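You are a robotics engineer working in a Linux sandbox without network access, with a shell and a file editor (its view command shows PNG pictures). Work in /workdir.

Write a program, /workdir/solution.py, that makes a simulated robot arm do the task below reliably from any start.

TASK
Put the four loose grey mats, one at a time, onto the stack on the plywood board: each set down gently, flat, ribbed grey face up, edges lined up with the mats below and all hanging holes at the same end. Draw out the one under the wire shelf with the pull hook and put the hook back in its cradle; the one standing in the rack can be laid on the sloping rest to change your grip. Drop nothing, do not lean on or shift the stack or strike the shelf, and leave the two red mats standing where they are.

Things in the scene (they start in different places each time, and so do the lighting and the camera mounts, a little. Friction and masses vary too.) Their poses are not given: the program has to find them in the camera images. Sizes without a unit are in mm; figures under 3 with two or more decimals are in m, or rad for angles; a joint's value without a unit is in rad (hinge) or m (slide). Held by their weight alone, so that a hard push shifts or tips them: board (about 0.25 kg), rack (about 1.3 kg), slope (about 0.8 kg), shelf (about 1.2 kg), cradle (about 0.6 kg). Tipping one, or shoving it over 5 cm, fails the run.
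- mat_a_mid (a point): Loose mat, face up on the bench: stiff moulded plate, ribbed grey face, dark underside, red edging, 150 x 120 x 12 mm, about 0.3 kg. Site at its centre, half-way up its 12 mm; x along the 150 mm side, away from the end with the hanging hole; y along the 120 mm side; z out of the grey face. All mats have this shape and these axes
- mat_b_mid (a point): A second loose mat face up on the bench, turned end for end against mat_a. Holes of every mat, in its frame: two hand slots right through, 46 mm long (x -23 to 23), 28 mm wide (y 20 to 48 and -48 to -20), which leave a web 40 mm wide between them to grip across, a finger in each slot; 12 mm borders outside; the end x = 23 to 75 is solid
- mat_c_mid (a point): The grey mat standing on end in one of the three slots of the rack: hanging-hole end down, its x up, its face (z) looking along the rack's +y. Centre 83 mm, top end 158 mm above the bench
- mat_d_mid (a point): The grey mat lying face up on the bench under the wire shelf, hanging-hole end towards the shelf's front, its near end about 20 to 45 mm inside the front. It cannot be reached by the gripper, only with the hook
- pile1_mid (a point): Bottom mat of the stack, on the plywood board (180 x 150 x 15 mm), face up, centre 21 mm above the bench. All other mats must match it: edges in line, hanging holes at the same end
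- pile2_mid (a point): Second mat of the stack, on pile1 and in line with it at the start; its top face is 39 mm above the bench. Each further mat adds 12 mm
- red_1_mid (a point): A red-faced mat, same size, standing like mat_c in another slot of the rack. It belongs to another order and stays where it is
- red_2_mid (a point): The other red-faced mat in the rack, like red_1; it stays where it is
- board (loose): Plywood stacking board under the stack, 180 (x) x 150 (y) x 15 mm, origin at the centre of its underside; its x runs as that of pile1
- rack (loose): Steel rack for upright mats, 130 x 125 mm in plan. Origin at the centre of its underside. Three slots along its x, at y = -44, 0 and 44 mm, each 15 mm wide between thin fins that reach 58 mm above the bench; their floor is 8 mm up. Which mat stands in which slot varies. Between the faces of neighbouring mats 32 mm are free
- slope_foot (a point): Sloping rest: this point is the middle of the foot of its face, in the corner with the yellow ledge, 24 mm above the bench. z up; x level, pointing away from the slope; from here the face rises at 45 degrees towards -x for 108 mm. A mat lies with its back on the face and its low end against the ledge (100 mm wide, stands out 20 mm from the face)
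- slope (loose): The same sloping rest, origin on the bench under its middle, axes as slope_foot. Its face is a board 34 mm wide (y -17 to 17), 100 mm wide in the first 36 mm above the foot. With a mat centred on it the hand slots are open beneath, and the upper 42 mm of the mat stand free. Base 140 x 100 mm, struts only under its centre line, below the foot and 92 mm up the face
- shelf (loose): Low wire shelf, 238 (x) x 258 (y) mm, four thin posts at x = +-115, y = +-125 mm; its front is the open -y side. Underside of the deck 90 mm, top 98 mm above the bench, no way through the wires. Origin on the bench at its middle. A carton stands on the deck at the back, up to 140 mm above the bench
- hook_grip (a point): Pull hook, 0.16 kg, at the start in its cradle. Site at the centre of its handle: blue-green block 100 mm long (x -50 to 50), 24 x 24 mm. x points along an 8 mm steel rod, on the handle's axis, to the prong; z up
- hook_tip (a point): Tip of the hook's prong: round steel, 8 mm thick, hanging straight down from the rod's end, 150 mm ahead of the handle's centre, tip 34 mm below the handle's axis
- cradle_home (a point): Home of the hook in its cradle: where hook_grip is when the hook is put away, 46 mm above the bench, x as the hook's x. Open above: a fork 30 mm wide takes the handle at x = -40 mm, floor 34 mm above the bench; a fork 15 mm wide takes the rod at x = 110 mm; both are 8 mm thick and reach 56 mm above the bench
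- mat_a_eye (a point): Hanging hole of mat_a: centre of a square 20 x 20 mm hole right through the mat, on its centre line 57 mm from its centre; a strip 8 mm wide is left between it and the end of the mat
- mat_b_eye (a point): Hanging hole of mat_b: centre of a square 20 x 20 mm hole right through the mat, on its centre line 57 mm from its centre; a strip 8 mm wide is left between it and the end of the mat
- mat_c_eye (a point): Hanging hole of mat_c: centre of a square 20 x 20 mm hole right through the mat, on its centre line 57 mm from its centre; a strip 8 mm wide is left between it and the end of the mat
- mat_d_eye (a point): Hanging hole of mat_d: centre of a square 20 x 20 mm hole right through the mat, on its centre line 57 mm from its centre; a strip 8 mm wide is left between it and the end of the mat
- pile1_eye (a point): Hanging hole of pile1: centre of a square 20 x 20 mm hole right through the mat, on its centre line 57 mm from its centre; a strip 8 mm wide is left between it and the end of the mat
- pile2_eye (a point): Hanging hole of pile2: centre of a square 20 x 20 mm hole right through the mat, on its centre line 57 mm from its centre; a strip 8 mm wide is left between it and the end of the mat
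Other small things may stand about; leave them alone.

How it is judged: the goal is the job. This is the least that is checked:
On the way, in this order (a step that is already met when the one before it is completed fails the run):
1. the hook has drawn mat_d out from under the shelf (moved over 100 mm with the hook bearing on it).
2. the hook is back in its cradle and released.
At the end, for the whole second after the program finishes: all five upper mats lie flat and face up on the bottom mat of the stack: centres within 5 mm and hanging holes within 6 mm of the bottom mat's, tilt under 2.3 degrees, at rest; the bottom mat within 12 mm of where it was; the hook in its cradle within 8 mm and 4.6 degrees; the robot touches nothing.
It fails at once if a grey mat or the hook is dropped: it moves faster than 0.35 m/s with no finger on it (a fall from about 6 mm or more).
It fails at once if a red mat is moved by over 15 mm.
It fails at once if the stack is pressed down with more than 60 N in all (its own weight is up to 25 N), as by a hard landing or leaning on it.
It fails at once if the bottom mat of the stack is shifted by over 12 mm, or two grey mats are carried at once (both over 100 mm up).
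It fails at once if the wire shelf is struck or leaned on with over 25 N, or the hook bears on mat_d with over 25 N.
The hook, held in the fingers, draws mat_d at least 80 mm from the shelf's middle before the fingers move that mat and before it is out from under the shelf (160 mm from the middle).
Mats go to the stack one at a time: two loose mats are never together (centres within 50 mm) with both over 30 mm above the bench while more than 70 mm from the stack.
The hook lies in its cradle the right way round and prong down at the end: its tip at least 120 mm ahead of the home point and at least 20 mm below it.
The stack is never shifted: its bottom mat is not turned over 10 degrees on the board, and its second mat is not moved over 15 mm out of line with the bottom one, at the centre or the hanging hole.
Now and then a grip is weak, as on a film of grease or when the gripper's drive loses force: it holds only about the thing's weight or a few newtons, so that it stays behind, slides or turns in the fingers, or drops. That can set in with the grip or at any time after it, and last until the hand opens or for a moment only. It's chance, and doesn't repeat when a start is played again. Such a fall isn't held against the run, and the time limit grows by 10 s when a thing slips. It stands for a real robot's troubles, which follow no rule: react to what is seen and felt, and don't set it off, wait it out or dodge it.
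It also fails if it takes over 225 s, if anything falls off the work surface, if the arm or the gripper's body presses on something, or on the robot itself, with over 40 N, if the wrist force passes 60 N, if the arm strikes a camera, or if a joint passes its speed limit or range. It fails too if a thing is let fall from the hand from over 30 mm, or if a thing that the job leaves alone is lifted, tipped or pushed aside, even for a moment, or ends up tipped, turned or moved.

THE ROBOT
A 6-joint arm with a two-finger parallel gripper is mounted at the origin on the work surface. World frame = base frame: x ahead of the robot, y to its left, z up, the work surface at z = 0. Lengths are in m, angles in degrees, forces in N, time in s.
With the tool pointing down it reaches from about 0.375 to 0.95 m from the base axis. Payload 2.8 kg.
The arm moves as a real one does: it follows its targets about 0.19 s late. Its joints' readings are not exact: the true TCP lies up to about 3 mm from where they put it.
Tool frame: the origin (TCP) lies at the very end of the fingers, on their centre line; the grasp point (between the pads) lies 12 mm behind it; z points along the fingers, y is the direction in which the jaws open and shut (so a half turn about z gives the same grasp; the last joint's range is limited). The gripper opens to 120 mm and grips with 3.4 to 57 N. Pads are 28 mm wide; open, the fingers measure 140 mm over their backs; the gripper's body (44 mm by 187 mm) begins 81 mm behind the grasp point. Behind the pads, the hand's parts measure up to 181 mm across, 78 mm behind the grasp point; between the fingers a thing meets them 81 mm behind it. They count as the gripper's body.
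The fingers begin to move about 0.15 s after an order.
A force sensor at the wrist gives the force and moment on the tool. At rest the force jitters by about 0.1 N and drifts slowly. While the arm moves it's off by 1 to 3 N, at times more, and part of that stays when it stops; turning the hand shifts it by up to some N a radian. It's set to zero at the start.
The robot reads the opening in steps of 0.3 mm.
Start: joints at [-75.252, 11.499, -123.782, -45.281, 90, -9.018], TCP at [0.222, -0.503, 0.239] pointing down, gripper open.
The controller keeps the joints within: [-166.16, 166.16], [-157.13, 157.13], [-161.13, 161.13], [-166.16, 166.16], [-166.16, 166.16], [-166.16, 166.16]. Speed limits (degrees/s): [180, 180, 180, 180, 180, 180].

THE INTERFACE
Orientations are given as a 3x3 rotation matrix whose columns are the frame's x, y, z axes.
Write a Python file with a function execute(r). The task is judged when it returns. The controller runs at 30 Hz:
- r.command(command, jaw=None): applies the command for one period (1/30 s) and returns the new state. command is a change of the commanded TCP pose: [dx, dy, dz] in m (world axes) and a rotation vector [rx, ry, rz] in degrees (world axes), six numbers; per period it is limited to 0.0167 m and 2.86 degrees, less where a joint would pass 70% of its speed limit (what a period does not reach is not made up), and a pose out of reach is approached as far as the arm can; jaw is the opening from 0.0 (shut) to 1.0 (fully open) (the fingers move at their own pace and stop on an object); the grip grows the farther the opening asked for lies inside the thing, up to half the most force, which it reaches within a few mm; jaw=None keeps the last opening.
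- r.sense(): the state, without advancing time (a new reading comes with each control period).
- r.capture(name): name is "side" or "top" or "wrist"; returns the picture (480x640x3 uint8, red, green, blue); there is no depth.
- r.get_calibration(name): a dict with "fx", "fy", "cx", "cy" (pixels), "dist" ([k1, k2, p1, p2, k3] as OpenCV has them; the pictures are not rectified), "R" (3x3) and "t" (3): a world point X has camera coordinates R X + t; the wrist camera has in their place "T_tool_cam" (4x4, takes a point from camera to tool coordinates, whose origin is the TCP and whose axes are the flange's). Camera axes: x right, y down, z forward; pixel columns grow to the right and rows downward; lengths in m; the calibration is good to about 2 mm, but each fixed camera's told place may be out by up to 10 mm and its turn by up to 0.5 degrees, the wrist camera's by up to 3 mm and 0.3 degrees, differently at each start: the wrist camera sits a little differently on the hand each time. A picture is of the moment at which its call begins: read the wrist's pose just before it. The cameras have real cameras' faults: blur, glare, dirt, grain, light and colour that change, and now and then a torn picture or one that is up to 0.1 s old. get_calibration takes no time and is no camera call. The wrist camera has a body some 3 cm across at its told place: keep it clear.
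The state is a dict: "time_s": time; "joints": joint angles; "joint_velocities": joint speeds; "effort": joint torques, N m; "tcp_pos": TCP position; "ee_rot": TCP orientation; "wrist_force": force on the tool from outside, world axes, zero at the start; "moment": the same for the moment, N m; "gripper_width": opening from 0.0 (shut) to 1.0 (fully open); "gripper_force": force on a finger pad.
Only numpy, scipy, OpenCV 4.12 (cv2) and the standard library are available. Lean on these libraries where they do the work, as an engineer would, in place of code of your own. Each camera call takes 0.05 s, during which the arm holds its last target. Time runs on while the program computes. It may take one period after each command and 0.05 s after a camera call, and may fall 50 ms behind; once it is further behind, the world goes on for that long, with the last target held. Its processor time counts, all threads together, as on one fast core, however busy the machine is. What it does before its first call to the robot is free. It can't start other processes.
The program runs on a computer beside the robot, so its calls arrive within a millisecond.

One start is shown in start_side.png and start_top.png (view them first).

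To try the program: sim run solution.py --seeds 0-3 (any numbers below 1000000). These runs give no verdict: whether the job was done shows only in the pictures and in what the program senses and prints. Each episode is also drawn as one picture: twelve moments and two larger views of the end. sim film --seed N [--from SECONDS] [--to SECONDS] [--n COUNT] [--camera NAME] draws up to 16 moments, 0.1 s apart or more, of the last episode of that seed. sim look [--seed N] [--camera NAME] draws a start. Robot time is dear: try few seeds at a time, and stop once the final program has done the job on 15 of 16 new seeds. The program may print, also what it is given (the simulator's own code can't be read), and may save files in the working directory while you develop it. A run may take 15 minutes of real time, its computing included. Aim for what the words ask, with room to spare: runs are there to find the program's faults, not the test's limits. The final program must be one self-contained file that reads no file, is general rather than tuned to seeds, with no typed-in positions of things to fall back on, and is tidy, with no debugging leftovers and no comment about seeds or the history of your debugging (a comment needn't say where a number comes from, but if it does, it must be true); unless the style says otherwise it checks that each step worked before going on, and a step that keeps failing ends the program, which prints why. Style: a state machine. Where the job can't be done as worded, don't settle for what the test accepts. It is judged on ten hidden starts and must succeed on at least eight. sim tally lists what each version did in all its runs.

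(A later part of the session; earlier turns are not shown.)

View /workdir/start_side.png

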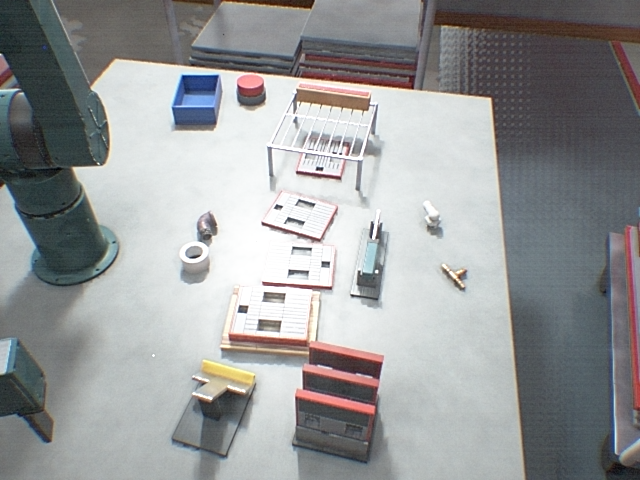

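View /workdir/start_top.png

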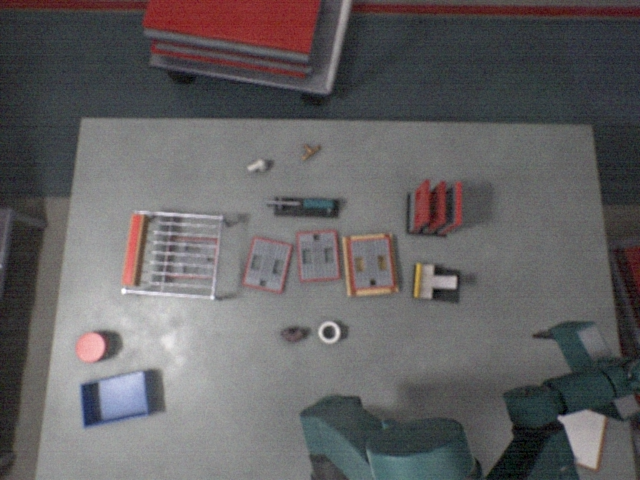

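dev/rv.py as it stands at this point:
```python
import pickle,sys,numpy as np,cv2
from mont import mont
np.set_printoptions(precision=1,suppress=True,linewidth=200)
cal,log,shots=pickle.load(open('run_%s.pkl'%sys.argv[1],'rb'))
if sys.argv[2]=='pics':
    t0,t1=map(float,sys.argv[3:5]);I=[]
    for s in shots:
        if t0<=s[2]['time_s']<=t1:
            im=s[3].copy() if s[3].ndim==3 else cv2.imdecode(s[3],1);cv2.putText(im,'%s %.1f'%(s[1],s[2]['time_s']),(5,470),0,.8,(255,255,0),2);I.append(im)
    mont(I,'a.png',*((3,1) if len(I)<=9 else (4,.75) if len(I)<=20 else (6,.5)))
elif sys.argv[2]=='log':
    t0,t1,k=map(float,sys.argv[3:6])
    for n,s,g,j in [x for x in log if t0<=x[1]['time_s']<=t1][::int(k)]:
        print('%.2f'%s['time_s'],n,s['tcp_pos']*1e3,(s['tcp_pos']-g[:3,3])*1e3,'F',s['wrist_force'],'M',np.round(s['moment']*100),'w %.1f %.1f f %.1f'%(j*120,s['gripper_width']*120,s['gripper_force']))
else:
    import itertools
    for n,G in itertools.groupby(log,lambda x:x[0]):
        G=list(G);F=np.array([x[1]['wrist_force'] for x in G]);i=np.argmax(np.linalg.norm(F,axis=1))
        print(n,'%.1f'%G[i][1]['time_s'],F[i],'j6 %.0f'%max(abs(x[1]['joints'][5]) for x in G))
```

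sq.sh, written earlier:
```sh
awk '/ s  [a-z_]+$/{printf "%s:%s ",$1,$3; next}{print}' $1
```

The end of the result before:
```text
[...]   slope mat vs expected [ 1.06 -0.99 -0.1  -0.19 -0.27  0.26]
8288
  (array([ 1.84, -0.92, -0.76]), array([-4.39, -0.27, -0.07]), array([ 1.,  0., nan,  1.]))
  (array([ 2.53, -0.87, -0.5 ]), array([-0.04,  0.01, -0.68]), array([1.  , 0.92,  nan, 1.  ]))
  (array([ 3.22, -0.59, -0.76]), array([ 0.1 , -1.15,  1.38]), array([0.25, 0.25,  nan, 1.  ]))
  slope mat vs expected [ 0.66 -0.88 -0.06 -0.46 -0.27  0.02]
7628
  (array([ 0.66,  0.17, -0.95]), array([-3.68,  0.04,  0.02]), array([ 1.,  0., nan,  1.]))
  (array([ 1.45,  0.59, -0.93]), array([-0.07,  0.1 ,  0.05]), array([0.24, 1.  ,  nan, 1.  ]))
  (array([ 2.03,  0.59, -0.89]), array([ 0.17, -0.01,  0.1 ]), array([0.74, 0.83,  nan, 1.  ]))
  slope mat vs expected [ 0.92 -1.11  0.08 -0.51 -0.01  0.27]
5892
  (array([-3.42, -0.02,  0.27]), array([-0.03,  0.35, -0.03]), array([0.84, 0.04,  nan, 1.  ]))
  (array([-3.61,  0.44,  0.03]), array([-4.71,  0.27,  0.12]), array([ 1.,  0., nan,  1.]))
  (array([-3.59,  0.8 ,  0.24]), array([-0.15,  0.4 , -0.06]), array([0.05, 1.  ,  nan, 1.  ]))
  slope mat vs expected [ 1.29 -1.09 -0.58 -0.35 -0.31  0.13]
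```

```bash
cd /workdir && sim run solution.py --seeds 212,214,300-303 > dev/out5.txt 2>&1; sh dev/sq.sh dev/out5.txt; sim tally | tail -1
```

```text
seed 212: ran (112.38 s, 1.13 s of it while the program computed)
  peaks (forces smoothed over 0.04 s; joint_speed as a share of its limit): {'wrist_N': 8.81, 'joint_speed': 0.6}
  printed:
0.0:survey 0.0:calibrate 8.9:measure_bench_mats 10.9:choose 10.9:grip_mat 16.8:lift_mat 21.0:stack_mat 25.3:check_stack               out of line by 1.5 mm
26.6:choose 26.6:grip_mat 32.2:lift_mat 33.5:stack_mat 38.2:check_stack               out of line by 0.5 mm
39.5:choose 39.5:measure_shelf_mat 42.5:grip_hook 48.3:draw_mat 57.0:return_hook 63.2:check_cradle 64.7:check_draw 66.4:grip_mat 69.5:lift_mat 72.5:stack_mat 76.8:check_stack               out of line by 0.6 mm
78.0:choose 78.0:measure_slope 79.5:measure_rack 82.5:grip_racked_mat 86.8:lift_from_rack 89.6:lay_on_slope 96.8:grip_mat 101.9:lift_mat 104.5:stack_mat 109.1:check_stack               out of line by 0.2 mm
110.4:choose 110.4:finish     done: four mats stacked, hook in its cradle
seed 214: ran (118.33 s, 1.03 s of it while the program computed)
  peaks (forces smoothed over 0.04 s; joint_speed as a share of its limit): {'wrist_N': 8.89, 'joint_speed': 0.6}
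  printed:
0.0:survey 0.0:calibrate 8.9:measure_bench_mats 10.9:choose 10.9:grip_mat 16.8:lift_mat 20.8:stack_mat 25.1:check_stack               out of line by 0.7 mm
26.4:choose 26.4:grip_mat 32.1:lift_mat 33.3:stack_mat 38.0:check_stack               out of line by 1.4 mm
39.3:choose 39.3:measure_shelf_mat 42.4:grip_hook 48.2:draw_mat 57.1:return_hook 63.3:check_cradle 65.3:check_draw 67.0:grip_mat 70.6:lift_mat 73.6:stack_mat 78.3:check_stack               out of line by 0.4 mm
79.7:choose 79.7:measure_slope 81.1:measure_rack 84.0:grip_racked_mat 88.1:lift_from_rack 90.9:lay_on_slope               the mat gives in the fingers
101.6:grip_mat 107.6:lift_mat 110.2:stack_mat 115.1:check_stack               out of line by 0.2 mm
116.3:choose 116.3:finish     done: four mats stacked, hook in its cradle
seed 300: ran (120.56 s, 1.06 s of it while the program computed)
  peaks (forces smoothed over 0.04 s; joint_speed as a share of its limit): {'wrist_N': 9.1, 'joint_speed': 0.61}
  printed:
0.0:survey 0.0:calibrate 8.9:measure_bench_mats 10.7:choose 10.7:grip_mat 16.5:lift_mat 17.6:stack_mat 22.2:check_stack               out of line by 1.3 mm
23.5:choose 23.5:grip_mat 27.4:lift_mat 28.6:turn_mat 32.7:grip_mat 38.3:lift_mat 41.7:stack_mat 45.9:check_stack               out of line by 0.7 mm
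47.2:choose 47.2:measure_shelf_mat 50.2:grip_hook 56.1:draw_mat 64.8:return_hook 70.3:check_cradle 71.6:check_draw 73.3:grip_mat 76.4:lift_mat 80.1:stack_mat 84.3:check_stack               out of line by 0.5 mm
85.7:choose 85.7:measure_slope 87.1:measure_rack 90.1:grip_racked_mat 94.3:lift_from_rack 97.1:lay_on_slope 104.5:grip_mat 109.6:lift_mat 112.1:stack_mat 117.4:check_stack               out of line by 0.7 mm
118.6:choose 118.6:finish     done: four mats stacked, hook in its cradle
seed 301: ran (111.82 s, 1.07 s of it while the program computed)
  peaks (forces smoothed over 0.04 s; joint_speed as a share of its limit): {'wrist_N': 10.54, 'joint_speed': 0.58}
  printed:
0.0:survey 0.0:calibrate 8.8:measure_bench_mats 10.9:choose 10.9:grip_mat 17.0:lift_mat 20.9:stack_mat 25.2:check_stack               out of line by 1.4 mm
26.5:choose 26.5:grip_mat 32.1:lift_mat 33.4:stack_mat 38.0:check_stack               out of line by 0.5 mm
39.3:choose 39.3:measure_shelf_mat 42.4:grip_hook 48.2:draw_mat 56.9:return_hook 63.0:check_cradle 64.3:check_draw 65.9:grip_mat 69.2:lift_mat 72.3:stack_mat 76.8:check_stack               out of line by 0.2 mm
78.0:choose 78.0:measure_slope 79.5:measure_rack 82.5:grip_racked_mat 86.7:lift_from_rack 89.5:lay_on_slope 96.1:grip_mat 101.2:lift_mat 103.8:stack_mat 108.5:check_stack               out of line by 0.2 mm
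109.8:choose 109.8:finish     done: four mats stacked, hook in its cradle
seed 302: ran (126.27 s, 1.19 s of it while the program computed)
  peaks (forces smoothed over 0.04 s; joint_speed as a share of its limit): {'wrist_N': 8.31, 'joint_speed': 0.6}
  printed:
0.0:survey 0.0:calibrate 9.1:measure_bench_mats 11.0:choose 11.0:grip_mat 17.0:lift_mat 18.2:stack_mat 22.2:check_stack               out of line by 1.1 mm
23.5:choose 23.5:grip_mat 29.1:grip_mat 32.6:lift_mat 36.6:stack_mat 40.8:check_stack               out of line by 0.9 mm
42.1:choose 42.1:measure_shelf_mat 47.3:grip_hook 53.3:draw_mat 62.4:return_hook 68.9:check_cradle 70.4:check_draw 72.2:grip_mat 75.6:lift_mat 78.5:stack_mat 82.9:check_stack               out of line by 0.4 mm
84.1:choose 84.1:measure_slope 85.6:measure_rack 88.6:grip_racked_mat 92.8:lift_from_rack               the mat gives in the fingers
95.1:leave_rack 96.9:grip_racked_mat 100.8:lift_from_rack 103.6:lay_on_slope 110.7:grip_mat 115.9:lift_mat 118.3:stack_mat 123.1:check_stack               out of line by 0.5 mm
124.3:choose 124.3:finish     done: four mats stacked, hook in its cradle
seed 303: ran (112.64 s, 1.12 s of it while the program computed)
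  peaks (forces smoothed over 0.04 s; joint_speed as a share of its limit): {'wrist_N': 10.55, 'joint_speed': 0.6}
  printed:
0.0:survey 0.0:calibrate 8.9:measure_bench_mats 10.9:choose 10.9:grip_mat 16.9:lift_mat 18.1:stack_mat 22.6:check_stack               out of line by 1.5 mm
23.9:choose 23.9:grip_mat 28.1:lift_mat 32.0:stack_mat 36.3:check_stack               out of line by 0.6 mm
37.6:choose 37.6:measure_shelf_mat 42.8:grip_hook 48.8:draw_mat 57.5:return_hook 63.7:check_cradle 65.2:check_draw 66.8:grip_mat 69.9:lift_mat 73.2:stack_mat 77.5:check_stack               out of line by 0.2 mm
78.7:choose 78.7:measure_slope 80.2:measure_rack 83.1:grip_racked_mat 87.5:lift_from_rack 90.3:lay_on_slope 97.4:grip_mat 102.6:lift_mat 104.9:stack_mat 109.4:check_stack               out of line by 0.6 mm
110.7:choose 110.7:finish     done: four mats stacked, hook in its cradle
seed 212 drawn, picture: /workdir/pics/film_70_212.png
seed 214 drawn, picture: /workdir/pics/film_70_214.png
seed 300 drawn, picture: /workdir/pics/film_70_300.png
seed 301 drawn, picture: /workdir/pics/film_70_301.png
seed 302 drawn, picture: /workdir/pics/film_70_302.png
seed 303 drawn, picture: /workdir/pics/film_70_303.png
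6 run
version 14, solution.py as it stands: 6 runs, on seeds 212,214,300-303; peak wrist force 11 N, highest fall 0 mm, largest shift of a thing to be left alone 2 mm
```

```bash
cd /workdir && sim run solution.py --seeds 304-309 > dev/out6.txt 2>&1; sh dev/sq.sh dev/out6.txt; sim tally | tail -1
```

```text
seed 304: ran (130.5 s, 1.48 s of it while the program computed)
  peaks (forces smoothed over 0.04 s; joint_speed as a share of its limit): {'wrist_N': 8.62, 'joint_speed': 0.57}
  printed:
0.0:survey 0.0:calibrate 9.1:measure_bench_mats 11.3:choose 11.3:grip_mat 17.3:lift_mat 21.6:stack_mat 25.7:check_stack               out of line by 1.4 mm
26.9:choose 26.9:grip_mat 34.0:grip_mat 37.4:lift_mat 38.7:stack_mat 43.3:check_stack               out of line by 0.4 mm
44.6:choose 44.6:measure_shelf_mat 47.6:grip_hook 53.4:draw_mat 62.1:return_hook 68.4:check_cradle 69.8:check_draw 71.5:grip_mat 74.6:lift_mat 78.2:stack_mat 82.5:check_stack               out of line by 0.3 mm
83.8:choose 83.8:measure_slope 85.3:measure_rack 88.3:grip_racked_mat 92.6:lift_from_rack 95.4:lay_on_slope 102.6:grip_mat 107.7:lift_mat               slipped
108.6:find_lost_mat 112.6:remeasure_stack 114.5:grip_mat 119.2:lift_mat 121.7:stack_mat 127.2:check_stack               out of line by 0.3 mm
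128.5:choose 128.5:finish     done: four mats stacked, hook in its cradle
seed 305: ran (111.72 s, 0.97 s of it while the program computed)
  peaks (forces smoothed over 0.04 s; joint_speed as a share of its limit): {'wrist_N': 14.91, 'joint_speed': 0.57}
  printed:
0.0:survey 0.0:calibrate 8.8:measure_bench_mats 11.0:choose 11.0:grip_mat 17.0:lift_mat 21.3:stack_mat 25.6:check_stack               out of line by 1.5 mm
26.9:choose 26.9:grip_mat 32.3:lift_mat 33.6:stack_mat 38.3:check_stack               out of line by 0.5 mm
39.6:choose 39.6:measure_shelf_mat 42.7:grip_hook 48.5:draw_mat 56.9:return_hook 62.7:check_cradle 64.0:check_draw 65.5:grip_mat 68.9:lift_mat 72.2:stack_mat 76.6:check_stack               out of line by 0.3 mm
77.8:choose 77.8:measure_slope 79.5:measure_rack 82.4:grip_racked_mat 86.7:lift_from_rack 89.5:lay_on_slope 96.2:grip_mat 101.3:lift_mat 103.7:stack_mat 108.6:check_stack               out of line by 1.0 mm
109.7:choose 109.7:finish     done: four mats stacked, hook in its cradle
seed 306: ran (120.07 s, 0.97 s of it while the program computed)
  peaks (forces smoothed over 0.04 s; joint_speed as a share of its limit): {'wrist_N': 8.4, 'joint_speed': 0.58}
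  printed:
0.0:survey 0.0:calibrate 8.7:measure_bench_mats 10.9:choose 10.9:grip_mat 17.0:lift_mat 21.0:stack_mat 25.3:check_stack               out of line by 1.3 mm
26.6:choose 26.6:grip_mat 32.0:lift_mat 33.3:stack_mat 38.0:check_stack               out of line by 0.7 mm
39.2:choose 39.2:measure_shelf_mat 42.3:grip_hook 50.8:draw_mat 59.6:return_hook 65.8:check_cradle 67.9:check_draw 69.5:grip_mat 72.8:lift_mat 75.7:stack_mat 80.0:check_stack               out of line by 0.2 mm
81.2:choose 81.2:measure_slope 82.7:measure_rack 85.7:grip_racked_mat 89.8:lift_from_rack 92.7:lay_on_slope 99.5:grip_mat 106.2:grip_mat 109.6:lift_mat 112.1:stack_mat 116.8:check_stack               out of line by 0.3 mm
118.1:choose 118.1:finish     done: four mats stacked, hook in its cradle
seed 307: ran (114.1 s, 1.03 s of it while the program computed)
  peaks (forces smoothed over 0.04 s; joint_speed as a share of its limit): {'wrist_N': 8.86, 'joint_speed': 0.56}
  printed:
0.0:survey 0.0:calibrate 8.9:measure_bench_mats 11.1:choose 11.1:grip_mat 17.1:lift_mat 21.3:stack_mat 25.9:check_stack               out of line by 1.4 mm
27.1:choose 27.1:grip_mat 32.6:lift_mat 33.8:stack_mat 38.5:check_stack               out of line by 0.7 mm
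39.7:choose 39.7:measure_shelf_mat 42.8:grip_hook 48.8:draw_mat 57.4:return_hook 63.5:check_cradle 65.7:check_draw 67.3:grip_mat 70.7:lift_mat 74.3:stack_mat 78.9:check_stack               out of line by 0.4 mm
80.1:choose 80.1:measure_slope 81.5:measure_rack 84.5:grip_racked_mat 88.7:lift_from_rack 91.5:lay_on_slope 98.5:grip_mat 103.6:lift_mat 106.2:stack_mat 110.8:check_stack               out of line by 0.3 mm
112.1:choose 112.1:finish     done: four mats stacked, hook in its cradle
seed 308: ran (112.29 s, 1.04 s of it while the program computed)
  peaks (forces smoothed over 0.04 s; joint_speed as a share of its limit): {'wrist_N': 8.51, 'joint_speed': 0.6}
  printed:
0.0:survey 0.0:calibrate 8.9:measure_bench_mats 10.8:choose 10.8:grip_mat 16.8:lift_mat 17.9:stack_mat 21.9:check_stack               out of line by 1.3 mm
23.2:choose 23.2:grip_mat 27.4:lift_mat 31.5:stack_mat 36.0:check_stack               out of line by 0.8 mm
37.2:choose 37.2:measure_shelf_mat 42.3:grip_hook 48.0:draw_mat 56.4:return_hook 62.5:check_cradle 64.0:check_draw 65.6:grip_mat 68.7:lift_mat 72.3:stack_mat 76.6:check_stack               out of line by 0.3 mm
77.9:choose 77.9:measure_slope 79.4:measure_rack 82.3:grip_racked_mat 86.6:lift_from_rack 89.4:lay_on_slope 96.6:grip_mat 101.7:lift_mat 104.2:stack_mat 109.0:check_stack               out of line by 0.5 mm
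110.3:choose 110.3:finish     done: four mats stacked, hook in its cradle
seed 309: ran (112.02 s, 1.1 s of it while the program computed)
  peaks (forces smoothed over 0.04 s; joint_speed as a share of its limit): {'wrist_N': 8.23, 'joint_speed': 0.58}
  printed:
0.0:survey 0.0:calibrate 9.0:measure_bench_mats 11.0:choose 11.0:grip_mat 17.0:lift_mat 21.0:stack_mat 25.4:check_stack               out of line by 0.7 mm
26.6:choose 26.6:grip_mat 32.4:lift_mat 33.6:stack_mat 38.3:check_stack               out of line by 0.7 mm
39.6:choose 39.6:measure_shelf_mat 42.6:grip_hook 48.4:draw_mat 57.0:return_hook 63.1:check_cradle 64.5:check_draw 66.0:grip_mat 69.1:lift_mat 72.2:stack_mat 76.8:check_stack               out of line by 0.5 mm
78.0:choose 78.0:measure_slope 79.4:measure_rack 82.4:grip_racked_mat 86.5:lift_from_rack 89.4:lay_on_slope 96.7:grip_mat 101.7:lift_mat 104.2:stack_mat 108.8:check_stack               out of line by 0.4 mm
110.0:choose 110.0:finish     done: four mats stacked, hook in its cradle
seed 304 drawn, picture: /workdir/pics/film_76_304.png
seed 305 drawn, picture: /workdir/pics/film_76_305.png
seed 306 drawn, picture: /workdir/pics/film_76_306.png
seed 307 drawn, picture: /workdir/pics/film_76_307.png
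seed 308 drawn, picture: /workdir/pics/film_76_308.png
seed 309 drawn, picture: /workdir/pics/film_76_309.png
6 run
version 14, solution.py as it stands: 12 runs, on seeds 212,214,300-309; peak wrist force 15 N, highest fall 4 mm, largest shift of a thing to be left alone 2 mm
```

```bash
cd /workdir && sim film --seed 304 --from 106.5 --to 121.5 --n 16 --camera wrist; sim run dev/dbg.py --seeds 305 > dev/out7.txt 2>&1; sh dev/sq.sh dev/out7.txt; cd dev; k=$(grep LOG out7.txt | awk '{print $2}'); python3 rv.py $k f
```

```text
picture: /workdir/pics/part_6_304.png
seed 305: ran (113.45 s, 1.07 s of it while the program computed)
  peaks (forces smoothed over 0.04 s; joint_speed as a share of its limit): {'wrist_N': 8.72, 'joint_speed': 0.57}
  printed:
0.0:survey 0.0:calibrate 8.9:measure_bench_mats 11.1:choose 11.1:grip_mat 17.0:lift_mat 21.4:stack_mat 25.6:check_stack               out of line by 1.4 mm
26.9:choose 26.9:grip_mat 32.4:lift_mat 33.6:stack_mat 38.3:check_stack               out of line by 0.6 mm
39.6:choose 39.6:measure_shelf_mat 42.7:grip_hook 48.5:draw_mat 56.9:return_hook 62.7:check_cradle 64.1:check_draw 65.6:grip_mat 69.0:lift_mat 72.3:stack_mat 76.6:check_stack               out of line by 0.5 mm
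77.9:choose 77.9:measure_slope 79.5:measure_rack 82.3:grip_racked_mat 86.6:lift_from_rack 89.4:lay_on_slope 96.7:grip_mat 101.8:lift_mat 104.2:stack_mat 110.2:check_stack               out of line by 0.4 mm
111.4:choose 111.4:finish     done: four mats stacked, hook in its cradle
    LOG 5768 mount [ 0.92 -1.58 -0.71] h 0.3881117770640433
seed 305 drawn, picture: /workdir/pics/film_77_305.png
1 run
calibrate 1.5 [-1.9 -3.2  3.2] j6 101
measure_bench_mats 10.1 [-1.6 -3.1  0. ] j6 101
grip_mat 15.2 [-3.5  1.   8.5] j6 20
lift_mat 18.6 [ 1.9  0.2 -4.5] j6 152
stack_mat 22.1 [-3.  -1.1 -3.7] j6 156
check_stack 26.1 [-1.9  1.5 -0.3] j6 156
grip_mat 27.6 [-3.1 -1.3 -0.9] j6 156
lift_mat 33.3 [-0.3 -0.3 -4.2] j6 25
stack_mat 34.6 [ 0.4  1.  -4.5] j6 25
check_stack 38.8 [-1.7  2.   0.7] j6 24
measure_shelf_mat 41.3 [-0.2  4.1 -4.2] j6 59
grip_hook 44.0 [-1.   1.8  3.5] j6 105
draw_mat 49.0 [ 0.6  2.  -3.2] j6 108
return_hook 58.3 [-3.9  0.9 -2.1] j6 108
check_cradle 63.7 [0.7 0.8 3.7] j6 105
check_draw 64.7 [ 1.2 -4.1  0.6] j6 101
grip_mat 68.6 [-1.4 -0.2  2.7] j6 80
lift_mat 70.0 [-0.   0.5 -5. ] j6 79
stack_mat 73.0 [-3.2  0.8 -4.8] j6 27
check_stack 77.2 [0.3 0.2 4.1] j6 24
measure_slope 78.7 [3.1 1.6 1.1] j6 54
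measure_rack 80.3 [ 0.1 -3.4  3.2] j6 54
grip_racked_mat 84.0 [-0.3  1.4  3.5] j6 23
lift_from_rack 87.0 [-0.9 -0.8 -5.4] j6 26
lay_on_slope 90.1 [ 4.9  1.7 -2. ] j6 70
grip_mat 98.2 [-1.2 -3.2  0.7] j6 70
lift_mat 102.1 [ 1.6  0.1 -5. ] j6 43
stack_mat 105.5 [ 0.  -0.8 -5.7] j6 25
check_stack 110.7 [-0.3 -2.   1.9] j6 24
finish 111.8 [-0.9  2.5 -0.9] j6 24
```

View /workdir/pics/part_6_304.png

```bash
cd /workdir/dev; python3 rv.py 5768 log 92.3 96.8 2; echo; python3 rv.py 5768 log 106.5 110.5 2
```

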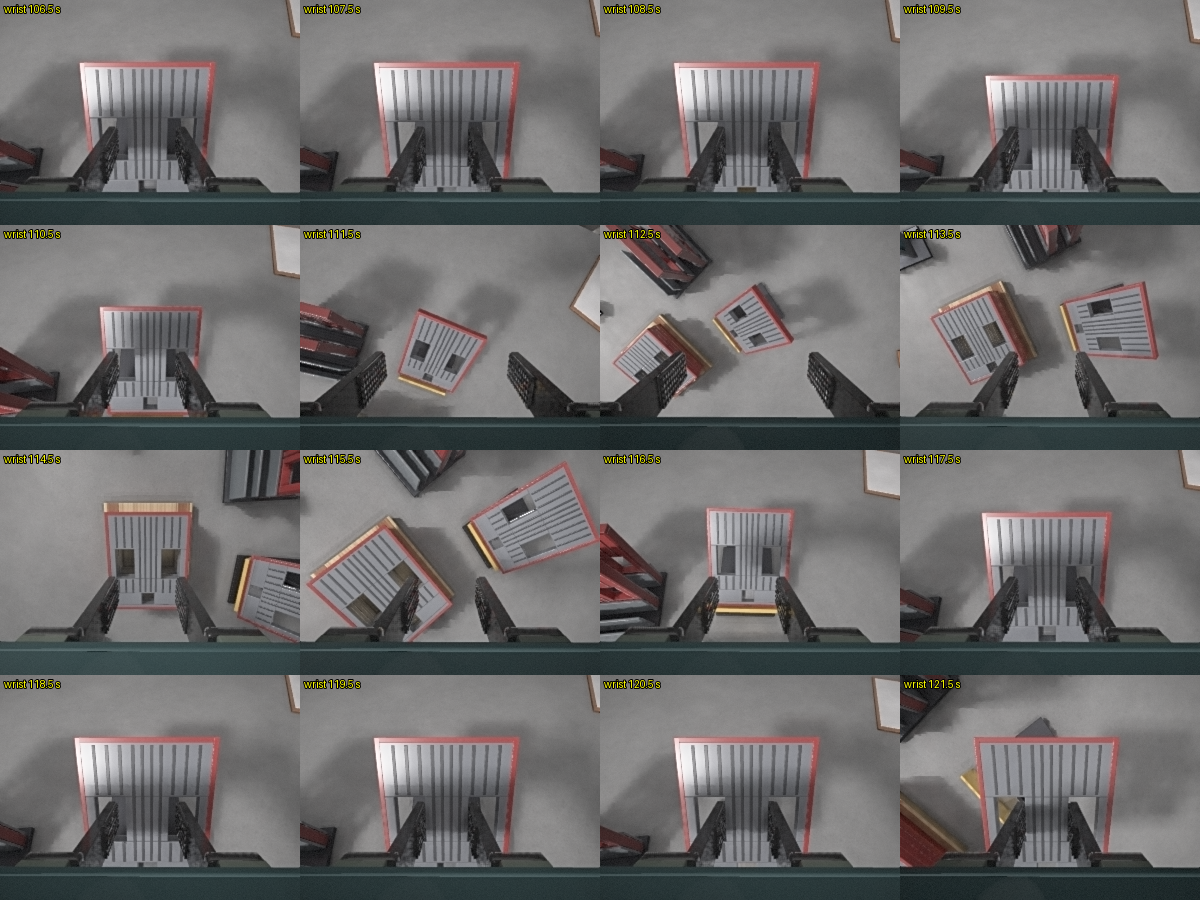

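```text
92.32 lay_on_slope [ 423.5 -367.8  127.9] [-0.8 -3.3  5.9] F [ 0.5 -0.  -3.9] M [-125.  -12.   -1.] w 0.0 11.8 f 28.5
92.38 lay_on_slope [ 423.2 -367.3  125.1] [-1.1 -3.   4.1] F [ 0.1 -0.3 -2.6] M [-126.  -11.   -1.] w 0.0 11.8 f 28.5
92.45 lay_on_slope [ 422.8 -366.6  122.8] [-1.5 -2.4  1.9] F [ 0.2  0.  -2.8] M [-129.   -9.    2.] w 0.0 11.8 f 28.5
92.52 lay_on_slope [ 422.7 -366.1  121.6] [-1.5 -1.9  0.7] F [-0.6  0.  -3. ] M [-130.   -7.    3.] w 0.0 11.8 f 28.5
92.58 lay_on_slope [ 423.4 -365.6  121.2] [-0.9 -1.4  0.3] F [ 0.2  0.5 -3.3] M [-125.  -12.   -2.] w 0.0 11.8 f 28.5
92.65 lay_on_slope [ 423.7 -365.3  121. ] [-0.5 -1.1  0.1] F [ 0.  -0.  -2.5] M [-125.  -10.   -0.] w 0.0 11.8 f 28.5
92.72 lay_on_slope [ 423.9 -365.   120.9] [-0.3 -0.8 -0. ] F [ 0.3  0.  -2.5] M [-127.  -10.    0.] w 0.0 11.8 f 28.5
92.78 lay_on_slope [ 424.1 -364.7  120.8] [-0.2 -0.4  0. ] F [ 0.2  0.1 -2.9] M [-125.  -11.   -0.] w 0.0 11.8 f 28.5
92.85 lay_on_slope [ 424.2 -364.6  120.6] [-0.1  0.   0.2] F [ 0.2  0.  -2.9] M [-125.  -10.   -0.] w 0.0 11.8 f 28.5
92.92 lay_on_slope [ 424.2 -364.5  120.4] [-0.1  0.4  0.2] F [ 0.2  0.  -2.6] M [-125.  -11.    0.] w 0.0 11.8 f 28.5
92.98 lay_on_slope [ 424.1 -364.4  119.9] [-0.2  0.8  0. ] F [ 0.3  0.3 -2.8] M [-126.  -10.    0.] w 0.0 11.8 f 28.5
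93.05 lay_on_slope [ 424.  -364.3  119.5] [-0.3  1.1 -0.1] F [ 0.4  0.3 -2.7] M [-126.  -10.    1.] w 0.0 11.8 f 28.5
93.12 lay_on_slope [ 424.  -364.2  119.1] [-0.4  1.5 -0.2] F [ 0.   0.1 -2.7] M [-127.  -10.   -0.] w 0.0 11.8 f 28.5
93.18 lay_on_slope [ 423.9 -364.1  118.6] [-0.5  1.9 -0.4] F [ 0.2 -0.1 -2.8] M [-126.  -10.   -0.] w 0.0 11.8 f 28.5
93.25 lay_on_slope [ 423.8 -364.   118.2] [-0.6  2.3 -0.6] F [-0.2  0.2 -2.7] M [-126.  -10.    0.] w 0.0 11.8 f 28.5
93.32 lay_on_slope [ 423.8 -363.8  117.7] [-0.7  2.7 -0.8] F [-0.1 -0.3 -2.6] M [-126.  -10.    0.] w 0.0 11.8 f 28.5
93.38 lay_on_slope [ 423.7 -363.8  117.3] [-0.7  3.1 -0.9] F [ 0.   0.1 -2.5] M [-125.  -11.   -0.] w 0.0 11.8 f 28.5
93.45 lay_on_slope [ 423.7 -363.8  116.9] [-0.7  3.3 -1.1] F [-0.3  0.6 -2.9] M [-124.   -7.    3.] w 0.0 11.8 f 28.5
93.52 lay_on_slope [ 424.3 -364.6  117. ] [-0.2  2.7 -0.6] F [-0.4  0.2 -2.1] M [-126.  -12.   -1.] w 0.0 11.8 f 28.5
93.58 lay_on_slope [ 424.8 -365.4  117.2] [ 0.3  2.2 -0.2] F [-0.2 -0.1 -2.2] M [-125.  -12.   -1.] w 0.0 11.8 f 28.5
93.65 lay_on_slope [ 425.  -365.5  117.2] [0.5 2.4 0. ] F [-0.5  1.9 -0.8] M [-70.  -1.   8.] w 0.0 11.8 f 28.5
93.72 lay_on_slope [ 425.2 -365.5  117. ] [ 0.8  1.1 -1.5] F [-0.5  2.9  0.6] M [-25.   5.  12.] w 0.0 11.8 f 28.5
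93.78 lay_on_slope [ 425.3 -365.6  117. ] [ 0.9  0.9 -1.5] F [ 0.   2.3 -1.6] M [-72.  -9.   0.] w 0.0 11.8 f 28.5
93.85 lay_on_slope [ 425.3 -365.7  117. ] [ 0.9  0.9 -1.5] F [ 0.2  2.1 -1.4] M [-70. -11.  -2.] w 0.0 11.8 f 28.5
93.92 lay_on_slope [ 425.3 -365.7  117. ] [ 0.9  0.8 -1.5] F [ 0.5  1.9 -1.3] M [-70. -15.  -6.] w 0.0 11.8 f 28.5
93.98 lay_on_slope [ 425.3 -365.8  117. ] [ 0.9  0.5 -1.2] F [ 0.   2.9 -0.3] M [-41.  -9.  -1.] w 0.0 11.8 f 28.5
94.05 lay_on_slope [ 425.3 -366.   117. ] [ 0.9 -0.  -1. ] F [-0.   2.8 -0. ] M [-43.  -6.  -1.] w 0.0 11.8 f 28.5
94.12 lay_on_slope [ 425.3 -366.2  117. ] [ 1.  -0.5 -0.6] F [-0.3  2.8  0.8] M [-31.  -0.   3.] w 0.0 11.8 f 28.5
94.18 lay_on_slope [ 425.4 -366.4  117. ] [ 1.1 -0.9 -0.4] F [-0.5  2.8  1.1] M [-23.   4.   7.] w 0.0 11.8 f 28.5
94.25 lay_on_slope [ 425.5 -366.7  117. ] [ 1.2 -1.5 -0.2] F [-0.4  2.5  0.6] M [-30.   4.   6.] w 0.0 11.8 f 28.5
94.32 lay_on_slope [ 425.6 -367.   116.9] [ 1.3 -2.1  0.1] F [-0.3  1.7  0.4] M [-34.   4.   6.] w 0.0 11.8 f 28.5
94.38 lay_on_slope [ 425.5 -366.5  116.4] [ 1.2 -1.9 -0.2] F [-0.2  1.7 -0.2] M [-49. -10.  -7.] w 0.0 11.8 f 28.5
94.45 lay_on_slope [ 424.8 -365.7  115.6] [ 0.5 -1.4 -0.7] F [ 0.   2.1 -1.2] M [-78. -11.  -2.] w 0.0 11.8 f 28.5
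94.52 lay_on_slope [ 424.3 -365.2  115.1] [ 0.1 -1.1 -0.9] F [ 0.2  1.2 -2.3] M [-97. -12.  -2.] w 0.0 11.8 f 28.5
94.58 lay_on_slope [ 424.1 -365.1  115.1] [-0.1 -1.3 -0.6] F [ 0.3  0.7 -2.4] M [-118.  -11.    0.] w 0.0 11.8 f 28.5
94.65 lay_on_slope [ 424.  -365.   115.2] [-0.2 -1.5 -0.2] F [ 0.2  0.5 -2.9] M [-123.  -10.   -1.] w 0.0 11.8 f 28.5
94.72 lay_on_slope [ 423.8 -364.7  115.1] [-0.3 -1.5 -0.1] F [ 0.5  0.  -2.9] M [-125.  -11.   -1.] w 0.0 11.8 f 28.5
94.78 lay_on_slope [ 423.6 -364.4  114.9] [-0.6 -1.4 -0. ] F [ 0.3 -0.1 -3.3] M [-125.  -10.    1.] w 0.0 11.8 f 28.5
94.85 lay_on_slope [ 423.5 -364.2  114.7] [-0.6 -1.6  0.1] F [ 0.8  0.3 -2.7] M [-123.  -11.   -2.] w 0.0 11.8 f 28.5
94.92 lay_on_slope [ 423.5 -364.3  114.6] [-0.6 -1.9  0.3] F [ 0.2 -0.3 -2.2] M [-121.  -12.   -1.] w 0.0 11.8 f 28.5
94.98 lay_on_slope [ 423.5 -364.3  114.6] [-0.6 -2.2  0.5] F [-0.4 -1.5 -0.5] M [-109.  -10.    2.] w 0.0 11.8 f 28.5
95.05 lay_on_slope [ 423.4 -364.3  114.5] [-0.8 -0.7 -1.1] F [-0.4 -1.9  0.2] M [-96.  -8.   5.] w 0.0 11.8 f 28.5
95.12 lay_on_slope [ 423.4 -364.3  114.5] [-0.8 -0.7 -1.1] F [-0.5 -2.   0.1] M [-100.   -1.   12.] w 0.0 11.8 f 28.5
95.18 lay_on_slope [ 423.4 -364.3  114.5] [-0.8 -0.7 -1.1] F [-0.8 -2.   0.2] M [-102.    1.   14.] w 6.0 11.8 f 28.5
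95.25 lay_on_slope [ 423.5 -364.2  114.5] [-0.7 -0.5 -1.1] F [-0.6 -2.1  0.1] M [-100.    1.   14.] w 12.0 11.8 f 28.5
95.32 lay_on_slope [ 423.6 -364.1  114.5] [-0.6 -0.4 -1.1] F [-0.3 -1.7 -0.5] M [-103.   -0.   12.] w 18.0 11.8 f 28.5
95.38 lay_on_slope [ 423.6 -364.1  114.5] [-0.6 -0.5 -1.1] F [-0.5 -1.7 -0.3] M [-102.    1.   14.] w 24.0 12.1 f 14.0
95.45 lay_on_slope [ 424.  -363.4  114.7] [-0.2  0.2 -0.9] F [0.8 0.1 1. ] M [-57.  -8.  -2.] w 30.0 14.7 f 0.0
95.52 lay_on_slope [ 423.8 -362.9  114.6] [-0.4  0.7 -1. ] F [-0.1  0.4  0.7] M [-59.  -4.   1.] w 34.0 19.9 f 0.0
95.58 lay_on_slope [ 423.6 -363.   114.7] [-0.6  0.7 -0.9] F [ 0.2 -0.2  0.7] M [-60.  -5.   1.] w 34.0 25.6 f 0.0
95.65 lay_on_slope [ 423.7 -362.6  114.7] [-0.5  1.  -0.9] F [0.6 0.5 1. ] M [-59.  -6.  -1.] w 34.0 31.1 f 0.0
95.72 lay_on_slope [ 423.5 -362.7  114.6] [-0.7  0.9 -0.9] F [-0.4  0.4  0.8] M [-59.  -3.   2.] w 34.0 33.4 f 0.0
95.78 lay_on_slope [ 424.  -363.2  115.1] [-0.2  1.  -1.1] F [0.1 0.2 0.6] M [-59.  -5.  -1.] w 34.0 34.0 f 0.0
95.85 lay_on_slope [ 424.2 -363.7  115.6] [-0.2  3.1 -3.2] F [-0.4  0.4  1.3] M [-60.  -4.   0.] w 34.0 34.0 f 0.0
95.92 lay_on_slope [ 424.5 -364.1  116.7] [-0.3  7.4 -6.9] F [0.  0.8 0. ] M [-61.  -3.   1.] w 34.0 34.0 f 0.0
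95.98 lay_on_slope [ 425.5 -366.2  119.5] [ 0.3 10.6 -9.3] F [ 0.7  1.5 -0.5] M [-60.  -3.   3.] w 34.0 34.0 f 0.0
96.05 lay_on_slope [ 426.9 -369.8  123.8] [  1.3  12.3 -10.4] F [2.  0.6 0.3] M [-58.  -7.  -2.] w 34.0 34.0 f 0.0
96.12 lay_on_slope [ 427.5 -374.8  128.7] [  1.5  12.7 -10.8] F [-0.1 -0.5 -0. ] M [-58.  -6.  -1.] w 34.0 34.0 f 0.0
96.18 lay_on_slope [ 427.5 -380.5  133.9] [  1.1  11.7 -10.3] F [ 0.   0.6 -1. ] M [-59.  -5.   1.] w 34.0 34.0 f 0.0
96.25 lay_on_slope [ 427.6 -386.2  139.3] [ 1.1  8.7 -7.5] F [-0.6 -0.7 -0.4] M [-58.  -5.  -0.] w 34.0 34.0 f 0.0
96.32 lay_on_slope [ 427.7 -391.   143.8] [ 1.1  4.3 -3.6] F [-0.3  0.4  1.9] M [-59.  -5.   0.] w 34.0 34.0 f 0.0
96.38 lay_on_slope [ 427.6 -393.7  146.5] [ 1.   1.7 -2.3] F [0.3 0.1 1.4] M [-59.  -5.  -0.] w 34.0 34.0 f 0.0
96.45 lay_on_slope [ 427.  -394.3  147.8] [ 0.4  1.1 -8.1] F [-0.2 -0.   1.2] M [-59.  -4.  -0.] w 34.0 34.0 f 0.0
96.52 lay_on_slope [ 426.1 -393.5  149.2] [ -0.5   1.8 -19.5] F [-0.3 -0.9  0. ] M [-66.  -7.  -1.] w 34.0 34.0 f 0.0
96.58 lay_on_slope [ 425.  -392.4  154.9] [ -1.6   2.9 -26.6] F [-0.2  1.4 -1.7] M [-65.  -2.   3.] w 34.0 34.0 f 0.0
96.65 lay_on_slope [ 426.  -394.   166.3] [ -0.6   1.4 -22.3] F [0.4 2.2 0. ] M [-58.  -4.  -0.] w 34.0 34.0 f 0.0
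96.72 grip_mat [ 427.2 -395.8  177.1] [  0.6  -0.4 -12.9] F [0.6 0.9 2.9] M [-55.  -6.  -1.] w 56.0 34.0 f 0.0
96.78 grip_mat [ 427.3 -396.1  183.7] [ 0.7 -0.9 -6.2] F [ 0.2 -0.4  2.8] M [-55.  -5.  -0.] w 56.0 34.0 f 0.0

106.52 stack_mat [ 479.1 -104.9   89.5] [ 2.2 -0.9  1.1] F [ 0.6 -0.1 -2.5] M [-2. -3.  0.] w 26.1 39.7 f 28.5
106.58 stack_mat [ 478.4 -104.6   89. ] [ 1.5 -0.6  0.7] F [ 0.3 -0.3 -2.2] M [-2.  1. -0.] w 26.1 39.7 f 28.5
106.70 stack_mat [ 477.6 -104.2   88.5] [ 0.7 -0.2  0.1] F [ 0.   0.1 -2.7] M [-1.  1.  0.] w 26.1 39.7 f 28.5
106.77 stack_mat [ 477.3 -104.1   88.3] [ 0.4 -0.1  0.3] F [ 0.2  0.1 -2.6] M [-1.  1. -0.] w 26.1 39.7 f 28.5
106.83 stack_mat [ 477.3 -104.1   88.1] [ 0.4 -0.1  1.6] F [-0.3  0.1 -2.7] M [-0.  1.  1.] w 26.1 39.7 f 28.5
106.90 stack_mat [ 477.5 -104.2   87.6] [ 0.6 -0.2  2.8] F [ 0.1  0.2 -2.3] M [-2. -2. -0.] w 26.1 39.7 f 28.5
106.97 stack_mat [ 477.2 -104.1   86.1] [ 0.2 -0.1  3.2] F [ 0.   0.4 -2.9] M [-1.  0. -0.] w 26.1 39.7 f 28.5
107.03 stack_mat [ 476.9 -104.    84.3] [-0.1 -0.   3.2] F [-0.1 -0.1 -3.1] M [-1. -0. -0.] w 26.1 39.7 f 28.5
107.10 stack_mat [ 476.7 -103.9   82.4] [-0.3  0.1  2.8] F [ 0.3 -0.3 -4. ] M [-3. -1.  0.] w 26.1 39.7 f 28.5
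107.17 stack_mat [ 476.4 -103.8   80.6] [-0.6  0.2  1.4] F [-0.   0.3 -2.8] M [-2. -1.  1.] w 26.1 39.7 f 28.5
107.23 stack_mat [ 476.2 -103.7   79.3] [-0.9  0.3  0.1] F [-0.1  0.1 -3.5] M [-1.  0.  0.] w 26.1 39.7 f 28.5
107.30 stack_mat [ 476.2 -103.7   78.9] [-0.8  0.3 -0.4] F [ 0.   0.  -3.1] M [-2. -0.  0.] w 26.1 39.7 f 28.5
107.37 stack_mat [ 476.3 -103.6   78.7] [-0.7  0.3 -0.6] F [-0.1 -0.3 -2.8] M [-5.  0.  0.] w 26.1 39.7 f 28.5
107.43 stack_mat [ 476.4 -103.3   78.7] [-0.7  0.6 -0.6] F [ 0.1  0.1 -2.8] M [-1. -0.  0.] w 26.1 39.7 f 28.5
107.50 stack_mat [ 476.4 -103.4   78.7] [-0.6  0.6 -0.6] F [ 0.2 -0.3 -2.6] M [-2. -1. -0.] w 26.1 39.7 f 28.5
107.57 stack_mat [ 476.4 -103.4   78.7] [-0.6  0.6 -0.6] F [-0.  -0.2 -2.7] M [-2. -0.  0.] w 26.1 39.7 f 28.5
107.63 stack_mat [ 476.4 -103.4   78.6] [-0.6  0.6 -0.6] F [ 0.  -0.1 -2.6] M [-1.  0.  0.] w 26.1 39.7 f 28.5
107.70 stack_mat [ 476.4 -103.4   78.7] [-0.6  0.6 -0.6] F [ 0.1  0.  -2.7] M [-2. -0. -0.] w 26.1 39.7 f 28.5
107.77 stack_mat [ 476.4 -103.3   78.6] [-0.6  0.6 -0.6] F [-0.  -0.  -2.7] M [-2. -1. -0.] w 26.1 39.7 f 28.5
107.83 stack_mat [ 476.4 -103.4   78.6] [-0.6  0.6 -0.7] F [ 0.1 -0.1 -2.7] M [-2. -0. -0.] w 26.1 39.7 f 28.5
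107.90 stack_mat [ 476.4 -103.3   78.6] [-0.6  0.6 -0.7] F [-0.1 -0.  -2.7] M [-2. -0. -0.] w 26.1 39.7 f 28.5
107.97 stack_mat [ 476.4 -103.3   78.6] [-0.6  0.6 -0.7] F [-0.  -0.  -2.8] M [-2. -0.  0.] w 26.1 39.7 f 28.5
108.03 stack_mat [ 476.4 -103.3   78.6] [-0.6  0.6 -0.7] F [ 0.1 -0.2 -2.8] M [-1. -1. -1.] w 26.1 39.7 f 28.5
108.10 stack_mat [ 476.4 -103.3   78.6] [-0.6  0.6 -0.7] F [ 0.  -0.  -2.8] M [-2. -0. -0.] w 26.1 39.7 f 28.5
108.17 stack_mat [ 476.4 -103.4   78.6] [-0.6  0.6 -0.7] F [ 0.1 -0.1 -2.7] M [-2. -0. -0.] w 26.1 39.7 f 28.5
108.23 stack_mat [ 476.3 -103.5   78.6] [-0.7  0.5 -0.7] F [ 0.1  0.  -2.9] M [-3. -0. -0.] w 26.1 39.7 f 28.5
108.30 stack_mat [ 476.3 -103.5   78.6] [-0.7  0.5 -0.7] F [ 0.1 -0.1 -3. ] M [-3. -0.  0.] w 26.1 39.7 f 28.5
108.37 stack_mat [ 476.3 -103.5   78.6] [-0.7  0.5 -0.7] F [-0.1 -0.2 -3.3] M [-1.  0.  0.] w 26.1 39.7 f 28.5
108.43 stack_mat [ 476.3 -103.5   78.6] [-0.7  0.5 -0.7] F [ 0.2 -0.1 -3. ] M [-1. -0. -0.] w 26.1 39.7 f 28.5
108.50 stack_mat [ 476.3 -103.5   78.6] [-0.7  0.5 -0.5] F [-0.   0.  -2.7] M [-1. -0.  0.] w 26.1 39.7 f 28.5
108.57 stack_mat [ 476.3 -103.5   78.6] [-0.7  0.5 -0.1] F [-0.  -0.1 -2.7] M [-0.  2.  0.] w 26.1 39.7 f 28.5
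108.63 stack_mat [ 476.9 -103.7   78.6] [-0.1  0.3  0.3] F [ 0.4 -0.2 -3. ] M [-0. -4. -0.] w 26.1 39.7 f 28.5
108.70 stack_mat [ 477.2 -103.9   78.4] [0.1 0.1 0.5] F [ 0.  -0.4 -3. ] M [-2. -1.  0.] w 26.1 39.7 f 28.5
108.77 stack_mat [ 477.  -103.8   77.9] [-0.   0.2  0.3] F [-0.1 -0.2 -2.5] M [-2.  1. -0.] w 26.1 39.7 f 28.5
108.83 stack_mat [ 477.  -103.8   77.5] [0.  0.2 0.4] F [ 0.3 -0.1 -2.8] M [-0.  0.  1.] w 26.1 39.7 f 28.5
108.90 stack_mat [ 477.  -103.8   77.1] [-0.   0.2  0.4] F [-0.1  0.2 -2.8] M [-2. -1.  0.] w 26.1 39.7 f 28.5
108.97 stack_mat [ 477.  -103.7   76.7] [-0.   0.2  0.4] F [ 0.2 -0.1 -2.7] M [-1. -0.  0.] w 26.1 39.7 f 28.5
109.03 stack_mat [ 477.  -103.8   76.4] [0.  0.2 0.5] F [-0.2  0.1 -2.3] M [-4. -1. -1.] w 26.1 39.7 f 28.5
109.10 stack_mat [ 477.2 -103.9   76.3] [0.2 0.1 0.7] F [-0.1  0.4 -1.5] M [-4. -5. -1.] w 26.1 39.7 f 28.5
109.17 stack_mat [ 477.4 -104.1   76.1] [ 0.4 -0.1  0.9] F [-0.1  0.7  0.4] M [-8.  3. -1.] w 26.1 39.7 f 28.5
109.23 stack_mat [ 477.5 -104.2   76.1] [ 0.5 -0.3 -0.5] F [-0.4  0.5  1.8] M [-14.   2.  -2.] w 26.1 39.7 f 28.5
109.30 stack_mat [ 477.5 -104.3   76.1] [ 0.5 -0.3 -0.5] F [-0.4  0.5  1.8] M [-15.   1.  -1.] w 29.1 39.7 f 28.5
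109.37 stack_mat [ 477.5 -104.3   76.1] [ 0.5 -0.3 -0.5] F [-0.3  0.6  1.4] M [-14.   2.  -2.] w 35.1 39.7 f 28.5
109.43 stack_mat [ 477.6 -104.3   76.1] [ 0.5 -0.3 -0.5] F [-0.1  0.4  1.4] M [-14.   2.  -1.] w 41.1 39.7 f 28.5
109.50 stack_mat [ 477.5 -104.3   76.1] [ 0.5 -0.3 -0.5] F [-0.3  0.6  1.1] M [-13.   1.  -1.] w 47.1 39.7 f 28.5
109.57 stack_mat [ 477.5 -104.2   76.1] [ 0.5 -0.2 -0.5] F [ 0.  -0.4  1.2] M [-4.  1.  1.] w 53.1 40.3 f 0.0
109.63 stack_mat [ 477.6 -104.1   76. ] [ 0.5 -0.2 -0.5] F [0.3 0.1 0.6] M [ 0. -1.  0.] w 56.0 43.7 f 0.0
109.70 stack_mat [ 477.6 -104.1   76. ] [ 0.5 -0.1 -0.5] F [0.1 0.1 0.7] M [-1. -1.  0.] w 56.0 48.9 f 0.0
109.77 stack_mat [ 477.5 -104.1   76. ] [ 0.5 -0.1 -0.6] F [-0.1  0.   0.8] M [-1. -2.  1.] w 56.0 53.8 f 0.0
109.83 stack_mat [ 477.1 -104.    75.7] [ 0.1  0.  -0.9] F [ 0.4 -0.4  0.6] M [-0.  1.  0.] w 56.0 55.5 f 0.0
109.90 stack_mat [ 477.  -103.9   75.5] [-0.   0.1 -2. ] F [ 0.3 -0.1  0.9] M [-1. -1. -0.] w 56.0 55.8 f 0.0
109.97 stack_mat [ 476.5 -103.8   75.2] [-0.5  0.2 -5.8] F [ 0.5 -0.5 -0. ] M [-1. -2.  0.] w 56.0 55.8 f 0.0
110.03 stack_mat [ 476.2 -103.6   76.7] [-0.8  0.4 -8.8] F [ 0.4 -0.2  0.1] M [0. 0. 0.] w 56.0 56.1 f 0.0
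110.10 stack_mat [ 476.8 -103.9   80.4] [-0.2  0.1 -9.5] F [-0.1 -0.6  0.8] M [-2. -1.  0.] w 56.0 56.1 f 0.0
110.17 stack_mat [ 477.1 -104.    84.7] [ 0.1  0.  -9.5] F [0.1 0.3 1. ] M [ 0. -0. -0.] w 56.0 56.1 f 0.0
110.23 stack_mat [ 477.5 -104.1   89.3] [ 0.5 -0.2 -7.1] F [0.2 0.1 1.3] M [-1. -1. -0.] w 56.0 56.1 f 0.0
110.30 check_stack [ 477.9 -104.2   93.1] [ 0.9 -0.3 -3.6] F [-0.4 -0.7  1.2] M [-1. -1.  1.] w 56.0 56.1 f 0.0
110.37 check_stack [ 477.7 -104.2   95.2] [ 0.7 -0.2 -4.7] F [ 0.1 -0.6  0.5] M [-1. -2.  0.] w 56.0 56.1 f 0.0
110.43 check_stack [ 476.8 -103.9   96.8] [ -0.2   0.1 -13.4] F [ 0.3  0.8 -0.1] M [-1. -2. -1.] w 56.0 56.1 f 0.0
110.50 check_stack [ 475.5 -103.4  101.4] [ -1.4   0.6 -26.3] F [ 1.1 -0.7 -1.1] M [-1. -1.  0.] w 56.0 56.1 f 0.0
```

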